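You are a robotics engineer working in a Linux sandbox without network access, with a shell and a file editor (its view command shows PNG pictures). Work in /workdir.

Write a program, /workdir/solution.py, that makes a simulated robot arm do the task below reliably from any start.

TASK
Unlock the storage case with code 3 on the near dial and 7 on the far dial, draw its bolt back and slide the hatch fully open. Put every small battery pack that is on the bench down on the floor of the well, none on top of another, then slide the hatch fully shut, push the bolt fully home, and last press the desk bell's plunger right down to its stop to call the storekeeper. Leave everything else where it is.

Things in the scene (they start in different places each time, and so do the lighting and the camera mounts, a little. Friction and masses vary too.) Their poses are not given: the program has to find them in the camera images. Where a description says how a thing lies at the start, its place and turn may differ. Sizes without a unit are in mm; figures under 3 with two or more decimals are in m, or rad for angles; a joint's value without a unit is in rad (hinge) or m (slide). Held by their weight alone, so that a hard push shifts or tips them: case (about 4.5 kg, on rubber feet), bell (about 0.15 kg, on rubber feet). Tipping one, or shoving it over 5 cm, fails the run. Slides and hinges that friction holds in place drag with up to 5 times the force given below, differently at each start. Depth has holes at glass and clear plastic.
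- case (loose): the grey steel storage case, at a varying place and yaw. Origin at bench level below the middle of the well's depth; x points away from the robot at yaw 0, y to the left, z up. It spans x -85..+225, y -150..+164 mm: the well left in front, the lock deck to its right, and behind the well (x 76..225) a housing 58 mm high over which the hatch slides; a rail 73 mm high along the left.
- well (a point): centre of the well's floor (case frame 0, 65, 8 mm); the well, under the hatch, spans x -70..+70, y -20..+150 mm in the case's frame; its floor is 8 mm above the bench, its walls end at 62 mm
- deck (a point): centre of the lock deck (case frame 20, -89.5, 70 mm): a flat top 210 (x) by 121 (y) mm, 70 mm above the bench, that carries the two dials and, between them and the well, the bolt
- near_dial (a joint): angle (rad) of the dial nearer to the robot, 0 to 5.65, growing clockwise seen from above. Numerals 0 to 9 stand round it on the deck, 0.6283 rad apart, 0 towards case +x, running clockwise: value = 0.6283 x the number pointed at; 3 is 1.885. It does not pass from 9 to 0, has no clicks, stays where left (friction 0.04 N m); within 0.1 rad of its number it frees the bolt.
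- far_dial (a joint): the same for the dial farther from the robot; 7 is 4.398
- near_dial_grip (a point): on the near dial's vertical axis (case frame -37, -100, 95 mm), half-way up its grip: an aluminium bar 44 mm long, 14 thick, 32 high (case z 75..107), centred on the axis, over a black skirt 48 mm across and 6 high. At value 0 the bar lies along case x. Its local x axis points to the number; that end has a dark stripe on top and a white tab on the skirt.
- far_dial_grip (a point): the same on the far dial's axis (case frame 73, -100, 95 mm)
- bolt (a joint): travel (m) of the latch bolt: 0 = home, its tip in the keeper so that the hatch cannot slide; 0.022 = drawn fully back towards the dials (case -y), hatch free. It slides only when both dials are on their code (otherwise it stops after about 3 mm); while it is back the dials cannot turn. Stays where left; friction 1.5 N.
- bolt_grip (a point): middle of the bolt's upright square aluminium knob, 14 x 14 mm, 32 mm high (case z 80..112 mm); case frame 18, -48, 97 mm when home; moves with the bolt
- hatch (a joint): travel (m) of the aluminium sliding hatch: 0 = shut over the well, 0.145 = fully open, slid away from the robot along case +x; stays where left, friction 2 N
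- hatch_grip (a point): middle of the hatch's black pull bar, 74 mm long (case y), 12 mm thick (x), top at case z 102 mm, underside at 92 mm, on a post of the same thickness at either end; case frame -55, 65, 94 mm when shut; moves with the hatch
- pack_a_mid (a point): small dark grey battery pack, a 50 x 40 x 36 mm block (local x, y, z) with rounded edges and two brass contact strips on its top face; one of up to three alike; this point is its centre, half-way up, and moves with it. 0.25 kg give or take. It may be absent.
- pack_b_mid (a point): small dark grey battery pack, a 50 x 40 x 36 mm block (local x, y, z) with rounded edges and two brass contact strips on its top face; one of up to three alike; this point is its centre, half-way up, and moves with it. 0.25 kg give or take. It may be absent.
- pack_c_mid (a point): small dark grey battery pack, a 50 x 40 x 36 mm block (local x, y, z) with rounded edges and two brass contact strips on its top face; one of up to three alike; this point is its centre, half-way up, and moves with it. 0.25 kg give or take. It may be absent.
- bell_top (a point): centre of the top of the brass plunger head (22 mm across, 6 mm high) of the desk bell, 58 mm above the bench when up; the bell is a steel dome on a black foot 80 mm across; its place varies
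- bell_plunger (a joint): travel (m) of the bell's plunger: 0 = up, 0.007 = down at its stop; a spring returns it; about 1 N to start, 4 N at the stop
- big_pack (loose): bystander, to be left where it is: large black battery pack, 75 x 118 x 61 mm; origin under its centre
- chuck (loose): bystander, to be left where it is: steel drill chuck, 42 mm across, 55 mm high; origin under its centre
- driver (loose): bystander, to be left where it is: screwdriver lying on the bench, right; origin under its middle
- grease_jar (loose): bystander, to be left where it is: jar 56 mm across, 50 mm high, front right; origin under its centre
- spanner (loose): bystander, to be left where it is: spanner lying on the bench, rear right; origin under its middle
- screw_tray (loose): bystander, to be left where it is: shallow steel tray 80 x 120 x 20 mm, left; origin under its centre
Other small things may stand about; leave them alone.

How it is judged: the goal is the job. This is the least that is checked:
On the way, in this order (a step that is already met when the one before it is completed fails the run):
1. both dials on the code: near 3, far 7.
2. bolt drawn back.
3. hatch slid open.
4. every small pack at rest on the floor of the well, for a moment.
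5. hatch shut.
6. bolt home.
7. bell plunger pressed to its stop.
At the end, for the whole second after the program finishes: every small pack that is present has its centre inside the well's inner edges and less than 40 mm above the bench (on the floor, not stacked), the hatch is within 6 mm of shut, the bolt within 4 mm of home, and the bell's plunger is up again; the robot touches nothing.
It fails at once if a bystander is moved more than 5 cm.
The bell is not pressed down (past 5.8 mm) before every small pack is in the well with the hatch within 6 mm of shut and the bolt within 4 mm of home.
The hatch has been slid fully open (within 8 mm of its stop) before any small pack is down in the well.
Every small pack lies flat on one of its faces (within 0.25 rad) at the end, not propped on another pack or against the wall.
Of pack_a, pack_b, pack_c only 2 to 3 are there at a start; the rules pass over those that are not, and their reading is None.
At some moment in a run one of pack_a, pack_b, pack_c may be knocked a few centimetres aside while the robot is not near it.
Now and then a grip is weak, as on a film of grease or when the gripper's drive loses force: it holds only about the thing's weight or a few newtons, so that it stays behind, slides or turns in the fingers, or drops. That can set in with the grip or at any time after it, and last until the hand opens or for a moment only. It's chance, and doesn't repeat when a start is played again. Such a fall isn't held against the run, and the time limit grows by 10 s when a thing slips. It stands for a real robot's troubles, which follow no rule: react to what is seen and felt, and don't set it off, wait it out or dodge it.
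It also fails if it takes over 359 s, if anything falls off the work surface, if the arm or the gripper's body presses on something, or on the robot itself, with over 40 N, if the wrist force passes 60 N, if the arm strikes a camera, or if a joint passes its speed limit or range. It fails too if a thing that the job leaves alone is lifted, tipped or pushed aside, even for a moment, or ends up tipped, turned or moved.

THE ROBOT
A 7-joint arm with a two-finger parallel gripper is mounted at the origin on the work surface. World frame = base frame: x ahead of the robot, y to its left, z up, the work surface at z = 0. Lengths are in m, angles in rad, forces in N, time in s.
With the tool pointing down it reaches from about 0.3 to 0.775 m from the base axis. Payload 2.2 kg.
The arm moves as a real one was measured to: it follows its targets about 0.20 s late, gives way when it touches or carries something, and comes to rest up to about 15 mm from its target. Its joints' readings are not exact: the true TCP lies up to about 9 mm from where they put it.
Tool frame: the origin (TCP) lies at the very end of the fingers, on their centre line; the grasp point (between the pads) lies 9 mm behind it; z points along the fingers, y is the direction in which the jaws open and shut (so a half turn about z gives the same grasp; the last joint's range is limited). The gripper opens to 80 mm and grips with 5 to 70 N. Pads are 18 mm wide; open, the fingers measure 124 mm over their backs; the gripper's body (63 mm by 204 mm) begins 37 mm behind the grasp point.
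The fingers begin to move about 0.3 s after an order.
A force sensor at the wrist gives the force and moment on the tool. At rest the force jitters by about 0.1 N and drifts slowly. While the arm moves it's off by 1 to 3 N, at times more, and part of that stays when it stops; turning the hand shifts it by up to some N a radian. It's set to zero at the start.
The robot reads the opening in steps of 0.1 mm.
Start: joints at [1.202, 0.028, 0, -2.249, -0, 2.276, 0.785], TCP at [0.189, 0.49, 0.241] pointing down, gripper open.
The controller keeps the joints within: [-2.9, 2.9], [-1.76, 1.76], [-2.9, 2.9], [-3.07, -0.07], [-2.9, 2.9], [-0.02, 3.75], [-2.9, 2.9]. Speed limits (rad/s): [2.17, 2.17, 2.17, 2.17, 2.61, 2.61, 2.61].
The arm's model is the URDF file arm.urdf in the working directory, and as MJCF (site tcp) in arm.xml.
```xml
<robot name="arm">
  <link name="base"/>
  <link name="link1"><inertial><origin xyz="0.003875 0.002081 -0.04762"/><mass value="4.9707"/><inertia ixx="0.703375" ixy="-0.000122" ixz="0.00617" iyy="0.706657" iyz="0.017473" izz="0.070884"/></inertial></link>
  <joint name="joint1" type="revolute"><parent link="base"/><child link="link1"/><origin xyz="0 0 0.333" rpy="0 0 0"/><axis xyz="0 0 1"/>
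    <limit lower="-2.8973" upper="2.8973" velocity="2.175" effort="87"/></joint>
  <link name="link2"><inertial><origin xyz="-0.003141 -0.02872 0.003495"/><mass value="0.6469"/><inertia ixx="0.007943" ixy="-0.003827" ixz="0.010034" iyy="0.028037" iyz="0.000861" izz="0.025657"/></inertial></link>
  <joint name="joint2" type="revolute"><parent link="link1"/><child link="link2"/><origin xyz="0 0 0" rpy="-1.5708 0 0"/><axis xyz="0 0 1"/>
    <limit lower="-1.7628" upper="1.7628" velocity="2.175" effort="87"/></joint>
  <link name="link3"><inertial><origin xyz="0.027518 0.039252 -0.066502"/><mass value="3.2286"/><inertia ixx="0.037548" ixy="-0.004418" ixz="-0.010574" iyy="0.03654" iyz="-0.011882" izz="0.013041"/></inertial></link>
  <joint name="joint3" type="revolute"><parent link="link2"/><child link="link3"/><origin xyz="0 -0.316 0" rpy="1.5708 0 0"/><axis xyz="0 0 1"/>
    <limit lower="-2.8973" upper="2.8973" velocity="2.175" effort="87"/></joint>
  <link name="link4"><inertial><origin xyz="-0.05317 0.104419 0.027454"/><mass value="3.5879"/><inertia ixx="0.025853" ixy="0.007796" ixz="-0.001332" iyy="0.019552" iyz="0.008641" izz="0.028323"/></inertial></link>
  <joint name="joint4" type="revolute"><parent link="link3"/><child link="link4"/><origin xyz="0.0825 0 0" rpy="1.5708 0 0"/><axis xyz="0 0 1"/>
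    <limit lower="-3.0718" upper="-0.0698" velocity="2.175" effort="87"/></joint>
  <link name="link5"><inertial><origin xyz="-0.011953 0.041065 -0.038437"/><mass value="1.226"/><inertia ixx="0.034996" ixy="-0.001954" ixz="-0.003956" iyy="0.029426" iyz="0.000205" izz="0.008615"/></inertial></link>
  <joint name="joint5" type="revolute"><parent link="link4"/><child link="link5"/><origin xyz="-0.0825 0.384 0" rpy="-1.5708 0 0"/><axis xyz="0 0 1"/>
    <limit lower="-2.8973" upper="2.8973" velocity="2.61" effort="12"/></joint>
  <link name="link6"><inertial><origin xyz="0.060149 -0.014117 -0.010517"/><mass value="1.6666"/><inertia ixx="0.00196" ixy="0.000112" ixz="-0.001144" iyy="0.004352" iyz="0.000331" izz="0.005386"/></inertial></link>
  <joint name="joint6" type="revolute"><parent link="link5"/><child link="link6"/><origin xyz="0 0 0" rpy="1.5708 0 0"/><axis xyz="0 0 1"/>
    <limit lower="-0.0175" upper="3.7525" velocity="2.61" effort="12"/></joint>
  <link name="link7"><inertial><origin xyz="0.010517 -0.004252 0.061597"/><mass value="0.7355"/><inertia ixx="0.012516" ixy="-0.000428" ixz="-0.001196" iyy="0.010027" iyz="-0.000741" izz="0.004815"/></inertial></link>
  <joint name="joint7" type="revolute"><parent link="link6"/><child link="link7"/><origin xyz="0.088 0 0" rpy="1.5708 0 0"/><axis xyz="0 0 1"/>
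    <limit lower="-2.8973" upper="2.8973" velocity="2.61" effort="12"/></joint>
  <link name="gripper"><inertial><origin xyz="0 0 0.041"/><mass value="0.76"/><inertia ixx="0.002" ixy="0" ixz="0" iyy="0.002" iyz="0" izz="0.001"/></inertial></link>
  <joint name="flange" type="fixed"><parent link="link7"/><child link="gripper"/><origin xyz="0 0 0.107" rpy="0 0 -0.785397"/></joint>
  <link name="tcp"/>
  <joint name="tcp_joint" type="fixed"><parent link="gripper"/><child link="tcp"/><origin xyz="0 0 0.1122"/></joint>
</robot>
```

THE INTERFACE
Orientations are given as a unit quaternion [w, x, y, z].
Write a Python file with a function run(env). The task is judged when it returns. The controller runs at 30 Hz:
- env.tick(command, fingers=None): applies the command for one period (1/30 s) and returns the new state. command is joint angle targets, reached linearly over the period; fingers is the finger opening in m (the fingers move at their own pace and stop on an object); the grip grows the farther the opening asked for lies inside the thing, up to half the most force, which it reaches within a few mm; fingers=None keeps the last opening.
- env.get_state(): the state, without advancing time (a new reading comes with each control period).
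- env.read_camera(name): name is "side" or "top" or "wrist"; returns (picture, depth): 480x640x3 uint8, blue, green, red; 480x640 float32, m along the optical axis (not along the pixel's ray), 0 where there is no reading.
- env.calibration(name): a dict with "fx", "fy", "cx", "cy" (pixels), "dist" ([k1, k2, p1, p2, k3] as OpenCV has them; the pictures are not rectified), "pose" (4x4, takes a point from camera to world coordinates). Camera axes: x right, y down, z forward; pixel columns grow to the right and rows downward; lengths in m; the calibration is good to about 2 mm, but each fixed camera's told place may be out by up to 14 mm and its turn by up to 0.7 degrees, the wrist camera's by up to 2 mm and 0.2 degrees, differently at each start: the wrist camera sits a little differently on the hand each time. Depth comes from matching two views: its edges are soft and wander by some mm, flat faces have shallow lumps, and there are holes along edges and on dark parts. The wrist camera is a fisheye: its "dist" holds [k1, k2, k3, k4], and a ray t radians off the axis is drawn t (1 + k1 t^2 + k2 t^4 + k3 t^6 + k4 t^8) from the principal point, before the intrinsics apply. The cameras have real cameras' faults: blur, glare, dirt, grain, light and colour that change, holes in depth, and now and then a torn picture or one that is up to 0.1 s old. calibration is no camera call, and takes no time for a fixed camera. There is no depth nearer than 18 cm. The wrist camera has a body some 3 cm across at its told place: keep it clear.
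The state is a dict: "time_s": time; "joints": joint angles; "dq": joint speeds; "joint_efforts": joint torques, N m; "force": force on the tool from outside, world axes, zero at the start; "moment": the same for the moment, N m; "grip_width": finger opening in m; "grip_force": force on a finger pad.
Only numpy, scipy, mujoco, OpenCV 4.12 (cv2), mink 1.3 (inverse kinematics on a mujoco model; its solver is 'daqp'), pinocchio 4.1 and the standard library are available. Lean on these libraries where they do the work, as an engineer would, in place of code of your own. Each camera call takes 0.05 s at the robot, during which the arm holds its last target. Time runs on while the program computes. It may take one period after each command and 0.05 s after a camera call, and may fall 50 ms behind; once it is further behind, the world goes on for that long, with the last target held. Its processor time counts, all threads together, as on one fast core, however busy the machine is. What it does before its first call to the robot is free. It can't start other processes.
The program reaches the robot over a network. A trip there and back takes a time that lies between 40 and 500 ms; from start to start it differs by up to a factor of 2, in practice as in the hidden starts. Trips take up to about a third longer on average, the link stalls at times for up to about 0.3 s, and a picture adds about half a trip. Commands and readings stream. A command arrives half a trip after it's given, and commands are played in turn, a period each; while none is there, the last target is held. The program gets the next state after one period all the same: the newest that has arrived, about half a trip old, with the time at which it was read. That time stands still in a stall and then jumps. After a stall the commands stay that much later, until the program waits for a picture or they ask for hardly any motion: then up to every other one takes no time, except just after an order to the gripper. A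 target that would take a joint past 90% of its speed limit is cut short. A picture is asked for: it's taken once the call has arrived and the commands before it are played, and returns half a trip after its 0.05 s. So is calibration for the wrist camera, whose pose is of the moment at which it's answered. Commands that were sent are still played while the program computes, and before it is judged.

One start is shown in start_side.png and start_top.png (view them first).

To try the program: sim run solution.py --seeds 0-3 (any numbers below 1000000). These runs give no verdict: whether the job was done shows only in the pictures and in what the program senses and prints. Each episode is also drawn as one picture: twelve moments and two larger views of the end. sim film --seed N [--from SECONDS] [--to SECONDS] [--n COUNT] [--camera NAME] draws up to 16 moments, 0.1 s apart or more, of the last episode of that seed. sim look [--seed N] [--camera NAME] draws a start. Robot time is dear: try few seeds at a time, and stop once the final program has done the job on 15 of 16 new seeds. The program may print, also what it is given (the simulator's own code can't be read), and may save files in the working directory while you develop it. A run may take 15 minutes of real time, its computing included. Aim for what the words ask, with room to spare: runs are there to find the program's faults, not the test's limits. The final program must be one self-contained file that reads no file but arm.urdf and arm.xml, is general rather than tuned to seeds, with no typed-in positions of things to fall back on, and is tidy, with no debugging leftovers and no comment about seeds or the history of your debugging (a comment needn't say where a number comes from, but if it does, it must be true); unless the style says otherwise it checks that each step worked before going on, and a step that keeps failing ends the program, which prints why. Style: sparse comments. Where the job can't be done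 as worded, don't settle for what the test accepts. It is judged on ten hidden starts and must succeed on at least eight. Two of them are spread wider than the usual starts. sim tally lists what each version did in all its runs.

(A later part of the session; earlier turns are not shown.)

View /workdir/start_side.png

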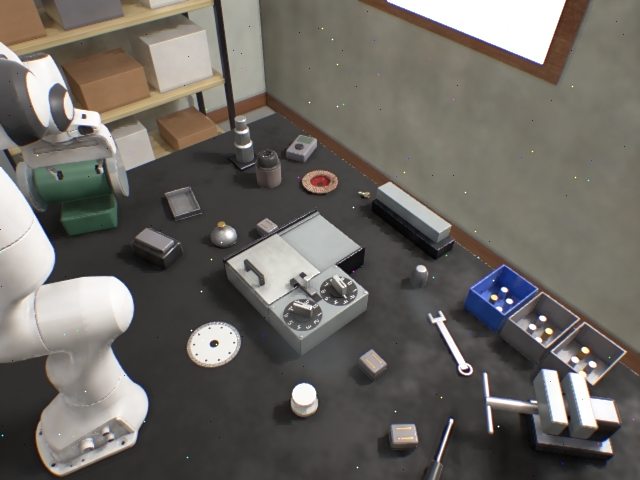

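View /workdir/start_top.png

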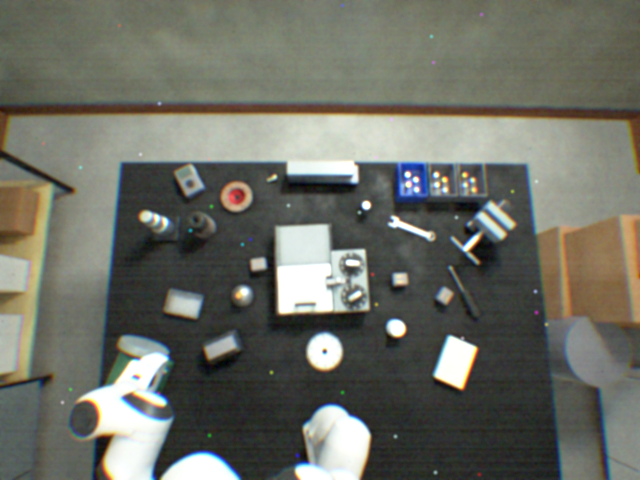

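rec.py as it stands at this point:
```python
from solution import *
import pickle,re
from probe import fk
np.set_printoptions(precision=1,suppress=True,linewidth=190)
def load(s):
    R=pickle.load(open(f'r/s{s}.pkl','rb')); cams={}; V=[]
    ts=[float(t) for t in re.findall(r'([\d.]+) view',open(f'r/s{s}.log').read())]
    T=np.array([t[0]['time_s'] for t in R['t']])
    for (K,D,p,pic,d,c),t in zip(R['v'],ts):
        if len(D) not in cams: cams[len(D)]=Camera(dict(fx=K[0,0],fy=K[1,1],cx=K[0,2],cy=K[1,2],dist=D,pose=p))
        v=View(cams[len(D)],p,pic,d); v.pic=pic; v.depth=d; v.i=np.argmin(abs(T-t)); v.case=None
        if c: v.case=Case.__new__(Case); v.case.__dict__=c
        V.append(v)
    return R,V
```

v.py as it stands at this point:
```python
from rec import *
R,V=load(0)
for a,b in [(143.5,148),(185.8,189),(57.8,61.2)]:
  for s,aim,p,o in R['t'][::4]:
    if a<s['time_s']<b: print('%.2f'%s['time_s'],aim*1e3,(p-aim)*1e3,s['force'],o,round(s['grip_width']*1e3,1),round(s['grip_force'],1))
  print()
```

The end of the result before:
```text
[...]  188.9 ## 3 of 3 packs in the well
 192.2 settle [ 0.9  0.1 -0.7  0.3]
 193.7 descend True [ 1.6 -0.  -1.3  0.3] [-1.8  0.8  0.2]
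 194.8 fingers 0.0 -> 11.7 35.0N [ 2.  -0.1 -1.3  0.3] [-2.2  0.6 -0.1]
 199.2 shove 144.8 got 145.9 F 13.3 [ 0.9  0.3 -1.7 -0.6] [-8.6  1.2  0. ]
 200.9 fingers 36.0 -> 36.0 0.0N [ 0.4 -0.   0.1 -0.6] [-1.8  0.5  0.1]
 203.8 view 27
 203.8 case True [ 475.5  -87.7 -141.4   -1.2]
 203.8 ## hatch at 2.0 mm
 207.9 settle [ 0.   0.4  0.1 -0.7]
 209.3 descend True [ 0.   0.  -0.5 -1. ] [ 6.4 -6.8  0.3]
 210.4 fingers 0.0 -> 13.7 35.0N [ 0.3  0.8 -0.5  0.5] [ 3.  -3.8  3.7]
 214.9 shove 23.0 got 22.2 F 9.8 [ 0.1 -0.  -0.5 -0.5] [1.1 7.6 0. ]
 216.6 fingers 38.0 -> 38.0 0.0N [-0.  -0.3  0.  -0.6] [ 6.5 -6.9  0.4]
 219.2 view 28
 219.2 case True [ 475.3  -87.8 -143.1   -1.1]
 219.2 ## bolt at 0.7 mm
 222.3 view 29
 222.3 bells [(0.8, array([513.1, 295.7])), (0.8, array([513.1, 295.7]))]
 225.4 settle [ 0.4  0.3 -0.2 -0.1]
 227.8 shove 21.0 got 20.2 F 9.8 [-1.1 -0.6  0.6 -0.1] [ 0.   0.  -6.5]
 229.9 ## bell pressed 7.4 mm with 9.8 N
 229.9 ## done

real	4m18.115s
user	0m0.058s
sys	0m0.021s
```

```bash
cd /workdir; grep -v -e view -e settle r/s2.log; grep -e tip -e shove -e 'fingers 0' -e grasp r/s[13].log; cat > pk.py <<'E'
from rec import *
import sys
for sd in sys.argv[1:]:
  R=pickle.load(open(f'r/s{sd}.pkl','rb')); F=np.array([t[0]['force'] for t in R['t']]); T=np.array([t[0]['time_s'] for t in R['t']]); Y=np.array([t[2][3] for t in R['t']])
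  A=np.c_[np.cos(Y),np.sin(Y),Y*0+1]; k=np.ones(len(Y),bool)
  for _ in range(3): E=F-A@np.linalg.lstsq(A[k],F[k],rcond=None)[0]; k=norm(E)<3
  n=norm(E); pk=np.flatnonzero((n==ndimage.maximum_filter1d(n,90))&(n>9))
  print(sd,' '.join('%.1fs:%s'%(T[i],E[i].round()) for i in pk))
E
python3 pk.py 1 2 3
```

View /workdir/pics/film_49_2.png

```text
   0.2 trip 0.25
  11.3 packs [[465, 402, 36, 2356, 36, 0]] []
  11.3 bells [(1.6, array([412.7, 272.2])), (1.6, array([412.6, 272. ]))]
  11.3 packs [[463, 397, 36, 2487, 36, 0], [525, -234, 36, 2182, 36, 0]] []
  11.3 bells [(1.7, array([413.3, 274. ])), (1.7, array([413.2, 274.2]))]
  11.3 packs [[525, -235, 36, 2138, 36, 0], [611, -296, 36, 305, 36, 0]] []
  11.3 bells []
  11.3 packs [[524, -239, 36, 2182, 36, 0], [612, -298, 36, 218, 36, 0]] []
  11.3 bells []
  11.3 ## found the case, the bell and 3 packs
  15.7 case True [ 479.9   -5.6 -123.7   -3.3]
  19.2 shove 14.0 got 7.2 F 7.6 [0.4 0.7 4.4 4.9] [0. 0. 0.]
  19.8 tip 2.4121169751550875
  22.8 case True [ 479.8   -5.2 -120.1   -3.3]
  22.8 ## dials read near 7.06, far 3.09
  28.7 descend True [ 0.9 -0.4 -0.7  2.3] [-3.4  0.6  0.2]
  29.8 fingers 0.0 -> 13.9 35.0N [ 0.9 -0.5 -0.7  2. ] [-7.1  1.4  3.8]
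  36.0 fingers 38.0 -> 38.0 0.0N [-0.   0.1  0.1  0.3] [-0.2 -0.2  0. ]
  42.0 descend True [-0.3  0.  -0.   0.7] [-0.3 -0.2  0.1]
  43.1 fingers 0.0 -> 13.9 35.0N [ 0.5 -0.3 -0.   2.1] [-1.9  0.1  3. ]
  49.5 fingers 38.0 -> 38.0 0.0N [0.  0.1 0.  0.2] [-3.6  0.6 -0.2]
  52.5 case True [ 480.4   -5.3 -124.    -3.4]
  52.5 ## dials read near 2.99, far 7.00
  56.8 descend True [ 1.2 -0.5 -1.6 -1.4] [-2.1 -1.  -0.1]
  57.9 fingers 0.0 -> 13.7 35.0N [ 1.2 -0.4 -1.6 -1.1] [-2.1 -0.1 -0. ]
  60.3 shove 23.0 got 21.5 F 10.2 [ 1.4  1.  -1.5 -0.8] [ -1.3 -10.1   0. ]
  62.0 fingers 38.0 -> 38.0 0.0N [ 0.1  0.5 -0.   1. ] [-2.3 -0.8  0. ]
  64.8 case True [ 480.    -5.2 -120.2   -3.3]
  64.8 ## bolt at 22.0 mm
  69.2 descend True [ 1.7  0.  -0.9  6. ] [0.2 0.7 0. ]
  70.3 fingers 0.0 -> 11.7 35.0N [ 1.6  0.1 -1.   6.1] [-3.3  0.3  3.7]
  75.6 shove 146.0 got 145.5 F 12.6 [ 1.   0.1 -0.3  0. ] [14.1 -1.7  0. ]
  77.4 fingers 36.0 -> 36.0 0.0N [-0.6  0.1 -0.2  0.2] [0.1 0.4 0. ]
  80.6 case True [ 480.    -5.6 -124.1   -3.3]
  80.6 ## hatch at 143.8 mm
  82.5 case True [ 479.5   -6.  -119.5   -3.4]
  82.5 packs [[464, 397, 35, 2400, 36, 0], [523, -232, 36, 2182, 36, 0]] []
  82.5 ## 0 of 3 packs in the well
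  85.6 packs [[583, -260, 36, 262, 36, 0], [526, -236, 36, 2182, 36, 0]] []
  85.6 grasp [  584.7  -267.2    22.7 -1159. ] skew 0.15 open,gap,w,shift,hold [77.6 15.7 50.  -8.  22.5]
  85.6 place [40. 90.] 3.14
  91.0 descend True [-1.7  0.5 -0.1  0.4] [-3.2  0.5 -0.1]
  93.4 fingers 0.0 -> 51.3 34.2N [-0.2 -0.1  1.   0.6] [-3.1  0.5 -0.1]
 103.8 descend False [-1.  -0.5  2.4  2.7] [-1.3  3.  -2.6]
 105.3 fingers 61.2 -> 61.2 0.0N [-2.9 -0.7  1.1  2.6] [-1.2  2.8  0. ]
 109.8 case True [ 479.7   -6.  -122.    -3.4]
 109.8 packs [[464, 399, 35, 2487, 36, 0], [522, -232, 36, 2225, 36, 0], [527, 93, 48, 916, 40, 9]] [array([ 34.9, 103.8])]
 109.8 ## 1 of 3 packs in the well
 112.8 packs [[467, 401, 36, 2400, 36, 0]] []
 112.8 grasp [ 466.5  400.9   22.6 -741.8] skew 0.00 open,gap,w,shift,hold [64.  25.9 40.   0.  22.5]
 112.8 place [-33.  34.] 0.0
 118.6 descend True [-0.1  0.5  0.7  0.6] [-3.  -0.2 -0. ]
 120.2 fingers 0.0 -> 39.7 35.0N [0.2 0.7 0.9 0.6] [-2.9 -0.2 -0.3]
 128.5 descend True [ 0.9 -0.4 -0.9 -0. ] [-2.  -1.  -2.6]
 129.7 descend True [ 0.4 -0.4  3.  -0. ] [-3.7 -1.1  3.1]
 131.1 fingers 49.7 -> 49.8 0.0N [ 0.4 -0.4  0.9  0.1] [-1.9 -1.  -0. ]
 134.1 case True [ 479.6   -6.  -122.4   -3.5]
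 134.1 packs [[523, -232, 35, 2269, 36, 0], [451, 30, 44, 3011, 36, 2], [527, 93, 48, 960, 40, 8]] [array([-33.2,  32.3]), array([ 34.5, 104.2])]
 134.1 ## 2 of 3 packs in the well
 137.0 packs [[523, -235, 36, 2182, 36, 0]] []
 137.0 grasp [  523.3  -235.1    22.6 -1259.9] skew -0.30 open,gap,w,shift,hold [72.1 13.3 40.   0.  22.5]
 137.0 place [-33.  99.] 0.0
 142.8 descend True [-0.8  0.2  0.3  0.6] [-3.3  0.6  0. ]
 144.5 fingers 0.0 -> 45.0 30.2N [0.2 0.1 0.8 1.5] [-2.4  0.4 -0.9]
 154.0 descend True [1.3 0.6 0.4 3. ] [-1.7 -0.8 -3.4]
 155.1 descend True [0.2 0.4 2.8 2.8] [-3.6 -1.1  2.5]
 156.6 fingers 55.0 -> 55.0 0.0N [1.1 0.6 3.  2.9] [-2.1 -0.9 -0. ]
 159.6 case True [ 479.6   -5.7 -119.9   -3.4]
 159.6 packs [[450, 30, 44, 3011, 36, 5], [459, 95, 44, 87, 36, 10], [526, 92, 48, 916, 40, 8]] [array([-33.2,  32.4]), array([-32.5,  97.3]), array([ 34.4, 103. ])]
 159.6 ## 3 of 3 packs in the well
 164.9 descend True [ 0.  -0.5  0.7  0.3] [0.2 0.5 0.1]
 166.0 fingers 0.0 -> 11.7 35.0N [ 1.5 -0.6  0.7 -0. ] [-2.8  0.2  2.6]
 172.3 shove 144.8 got 144.7 F 13.9 [ 1.5 -0.6  0.2 -0.8] [-9.3  1.1  0. ]
 174.1 fingers 36.0 -> 36.0 0.0N [ 0.4 -0.   0.2 -0.2] [ 0.4  0.6 -0. ]
 177.1 case True [ 480.    -5.7 -122.5   -3.3]
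 177.1 ## hatch at 1.8 mm
 182.8 descend True [ 0.3 -0.1 -0.6 -0.7] [-2.  -0.9  0.1]
 183.9 fingers 0.0 -> 13.7 35.0N [ 0.7  2.  -0.6  3.2] [-3.7  0.9  1.9]
 187.2 shove 23.0 got 21.5 F 10.8 [ 0.5  0.5 -0.6  1.2] [1.2 9.8 0. ]
 188.9 fingers 38.0 -> 38.0 0.0N [-0.1 -0.5  0.  -0.8] [-1.9 -0.9  0.1]
 191.6 case True [ 480.2   -5.1 -123.5   -3.4]
 191.6 ## bolt at 1.8 mm
 194.3 bells [(0.9, array([413.2, 271.7])), (0.9, array([413.2, 271.7]))]
 200.4 shove 21.0 got 19.9 F 11.6 [-1.3 -0.9  1.1  0.6] [ 0.   0.  -6.7]
 202.6 ## bell pressed 6.9 mm with 11.6 N
 202.6 ## done
r/s1.log:  18.4 shove 14.0 got 6.1 F 7.0 [1.  1.2 4.7 4.6] [0. 0. 0.]
r/s1.log:  18.9 tip 2.6866699473218905
r/s1.log:  29.0 fingers 0.0 -> 13.9 34.9N [ 0.4 -1.2  0.4  3.5] [-12.6   9.7   3.3]
r/s1.log:  43.0 fingers 0.0 -> 13.9 35.0N [ 1.9 -1.7 -1.9  0.1] [-6.3 -1.8 -0.5]
r/s1.log:  56.3 fingers 0.0 -> 13.7 35.0N [-0.5 -2.2 -1.1 -0.6] [-5.3 -1.7 -0.2]
r/s1.log:  60.5 shove 23.0 got 22.1 F 10.8 [-0.6 -1.4 -1.  -0.8] [  1.6 -11.6   0. ]
r/s1.log:  70.5 fingers 0.0 -> 11.7 35.0N [ 1.5  0.  -1.4  3.7] [-2.   2.2  3.1]
r/s1.log:  75.8 shove 146.0 got 145.3 F 12.5 [ 0.8 -0.5 -0.6 -0. ] [14.6  2.   0. ]
r/s1.log:  85.7 grasp [ 342.4  398.5   22.7 1221.7] skew 0.00 open,gap,w,shift,hold [64.  26.2 40.   0.  22.5]
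r/s1.log:  94.3 fingers 0.0 -> 39.7 35.0N [-0.   0.4  0.4  1.3] [ 0.5  0.4 -0.2]
r/s1.log: 111.5 grasp [484.5 259.3  22.7 741.8] skew 0.00 open,gap,w,shift,hold [  64.  1000.    40.     0.    22.5]
r/s1.log: 119.0 fingers 0.0 -> 39.7 35.0N [-0.4  0.3  0.7  2.5] [-2.2 -0.5  0.5]
r/s1.log: 138.6 fingers 0.0 -> 11.7 35.0N [0.9 0.9 0.1 1. ] [1.3 2.1 0.9]
r/s1.log: 144.8 shove 145.1 got 146.0 F 13.8 [ 0.   0.9 -0.5 -0. ] [-11.7  -1.6   0. ]
r/s1.log: 155.6 fingers 0.0 -> 13.7 35.0N [-1.   0.2 -1.3 -0.3] [-3.8 -0.9 -1. ]
r/s1.log: 158.8 shove 23.0 got 21.6 F 10.3 [-0.7 -1.2 -1.4 -0.7] [-1.5 10.6  0. ]
r/s1.log: 171.3 shove 21.0 got 18.9 F 10.0 [-0.6  0.9  1.  -1.1] [ 0.   0.  -6.2]
r/s3.log:  18.4 shove 14.0 got 7.7 F 5.7 [1.  1.3 2.8 4.9] [0. 0. 0.]
r/s3.log:  19.0 tip 0.8040973041648081
r/s3.log:  29.0 fingers 0.0 -> 13.9 34.8N [-0.9 -1.3 -0.6  1. ] [-6.  -0.2  2.8]
r/s3.log:  41.7 fingers 0.0 -> 13.9 35.0N [ 0.2  0.4 -0.   2.3] [-5.5  1.8  3.5]
r/s3.log:  56.2 fingers 0.0 -> 13.7 35.0N [-1.3 -0.6 -1.5 -0.6] [ 1.  -2.1 -1.1]
r/s3.log:  59.4 shove 23.0 got 22.1 F 10.6 [-1.3  0.3 -1.4 -0.8] [  0.3 -10.9   0. ]
r/s3.log:  69.6 fingers 0.0 -> 11.7 35.0N [ 1.8  0.1 -1.7  3.7] [-2.   0.8  0.8]
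r/s3.log:  74.8 shove 146.0 got 143.9 F 13.4 [-0.3 -0.5 -1.  -0.4] [13.9  0.4  0. ]
r/s3.log:  84.6 grasp [ 405.2 -327.1   22.5  436.3] skew 0.00 open,gap,w,shift,hold [64.  18.4 40.   0.  22.5]
r/s3.log:  92.5 fingers 0.0 -> 39.7 34.8N [0.1 0.2 0.5 0.2] [-0.4 -0.1  1.4]
r/s3.log: 109.4 grasp [  495.6  -232.5    27.  -1658.1] skew 0.00 open,gap,w,shift,hold [74.   8.9 50.   0.  27. ]
r/s3.log: 116.5 fingers 0.0 -> 49.6 35.0N [-0.1  0.7 -0.9 -0.5] [-4.5 -0.7  3.6]
r/s3.log: 138.0 fingers 0.0 -> 11.7 35.0N [0.4 1.1 0.1 1.5] [-0.   0.6 -0.6]
r/s3.log: 142.4 shove 145.0 got 145.9 F 13.2 [-0.6  1.  -0.5  0. ] [-11.   -0.3   0. ]
r/s3.log: 153.3 fingers 0.0 -> 13.7 35.0N [-1.2  0.6 -1.6 -0.1] [ 0.9 -1.2 -0.3]
r/s3.log: 156.6 shove 23.0 got 22.2 F 11.0 [-1.2 -0.2 -1.6 -0.4] [-0.3 10.7  0. ]
r/s3.log: 169.8 shove 21.0 got 20.1 F 9.1 [-1.1 -0.1  0.6 -0.2] [ 0.   0.  -6.8]
1 18.1s:[-5. -0.  8.] 30.8s:[-8.  2.  5.] 56.1s:[ 3. -6. -5.] 58.6s:[ 2. 10. -1.] 60.8s:[-1. 10. -1.] 74.8s:[-18.  -3.   4.] 103.3s:[-4.  0. 14.] 144.9s:[14.  2. -3.] 159.2s:[  1. -11.  -0.] 171.2s:[-2.  2. 12.]
2 19.0s:[-5. -1. 13.] 33.1s:[-8.  4.  8.] 45.2s:[-8.  2.  7.] 60.6s:[ 2. 11. -2.] 74.6s:[-17.   3.   7.] 103.1s:[-12.   0.  30.] 155.0s:[-5.  1. 15.] 172.3s:[11. -1. -2.] 186.1s:[ -5. -10.   5.] 200.3s:[-3. -2. 12.]
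3 28.9s:[-9.  4. 12.] 32.8s:[-8.  6.  7.] 41.5s:[-10.   1.   9.] 56.1s:[  0. -12.   0.] 59.7s:[ 1. 10. -1.] 75.2s:[-15.  -1.   0.] 142.3s:[15.  1. -6.] 156.9s:[  0. -11.  -0.] 169.7s:[-1.  0. 12.]
```

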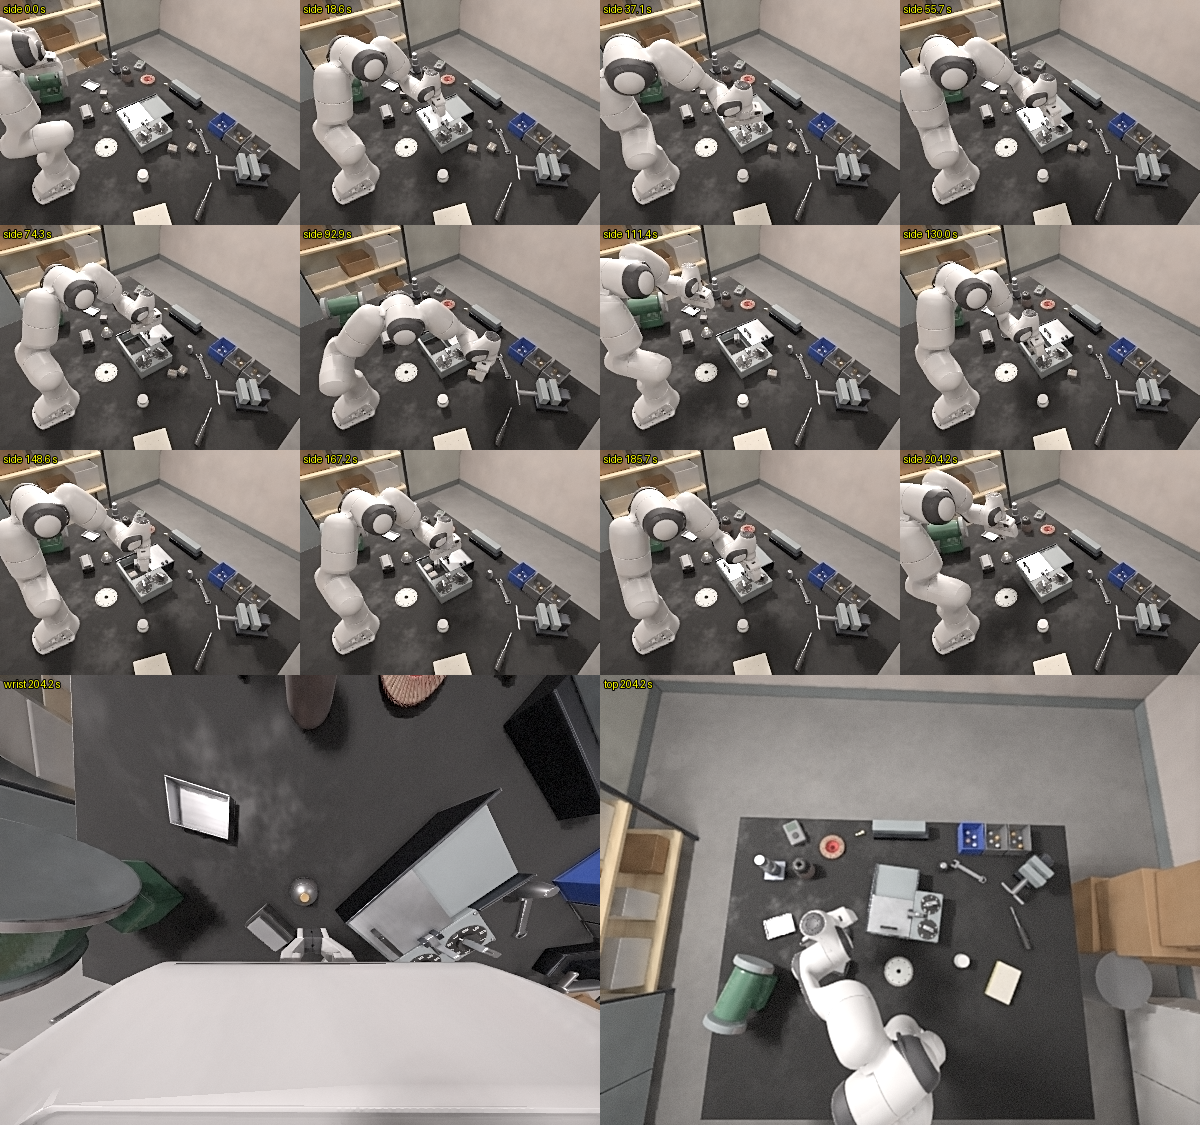

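```bash
cd /workdir; cat > v.py <<'E'
from rec import *
out=[]
for s in (1,2):
    R,V=load(s); P=np.vstack([v.near(v.pose[:2,3],.42) for v in V[1:5]])
    S=np.zeros(MAP_SHAPE);N=S.copy(); np.add.at(S,map_cells(P[:,:2]),P[:,2]); np.add.at(N,map_cells(P[:,:2]),1)
    M=ndimage.uniform_filter(S,3)/(ndimage.uniform_filter(N,3)+1e-6); M[ndimage.uniform_filter(N,3)<.01]=-1
    f=lambda h,k:cv2.resize(cv2.applyColorMap(np.clip((h/k+.15)*220,0,255).astype('u1')[::-1,::-1],cv2.COLORMAP_TURBO),None,fx=2,fy=2,interpolation=0)
    out.append(np.hstack([f(R['by'],.1),f(M,.008)]))
cv2.imwrite('m.png',np.vstack(out))
E
python3 v.py
```

View /workdir/m.png

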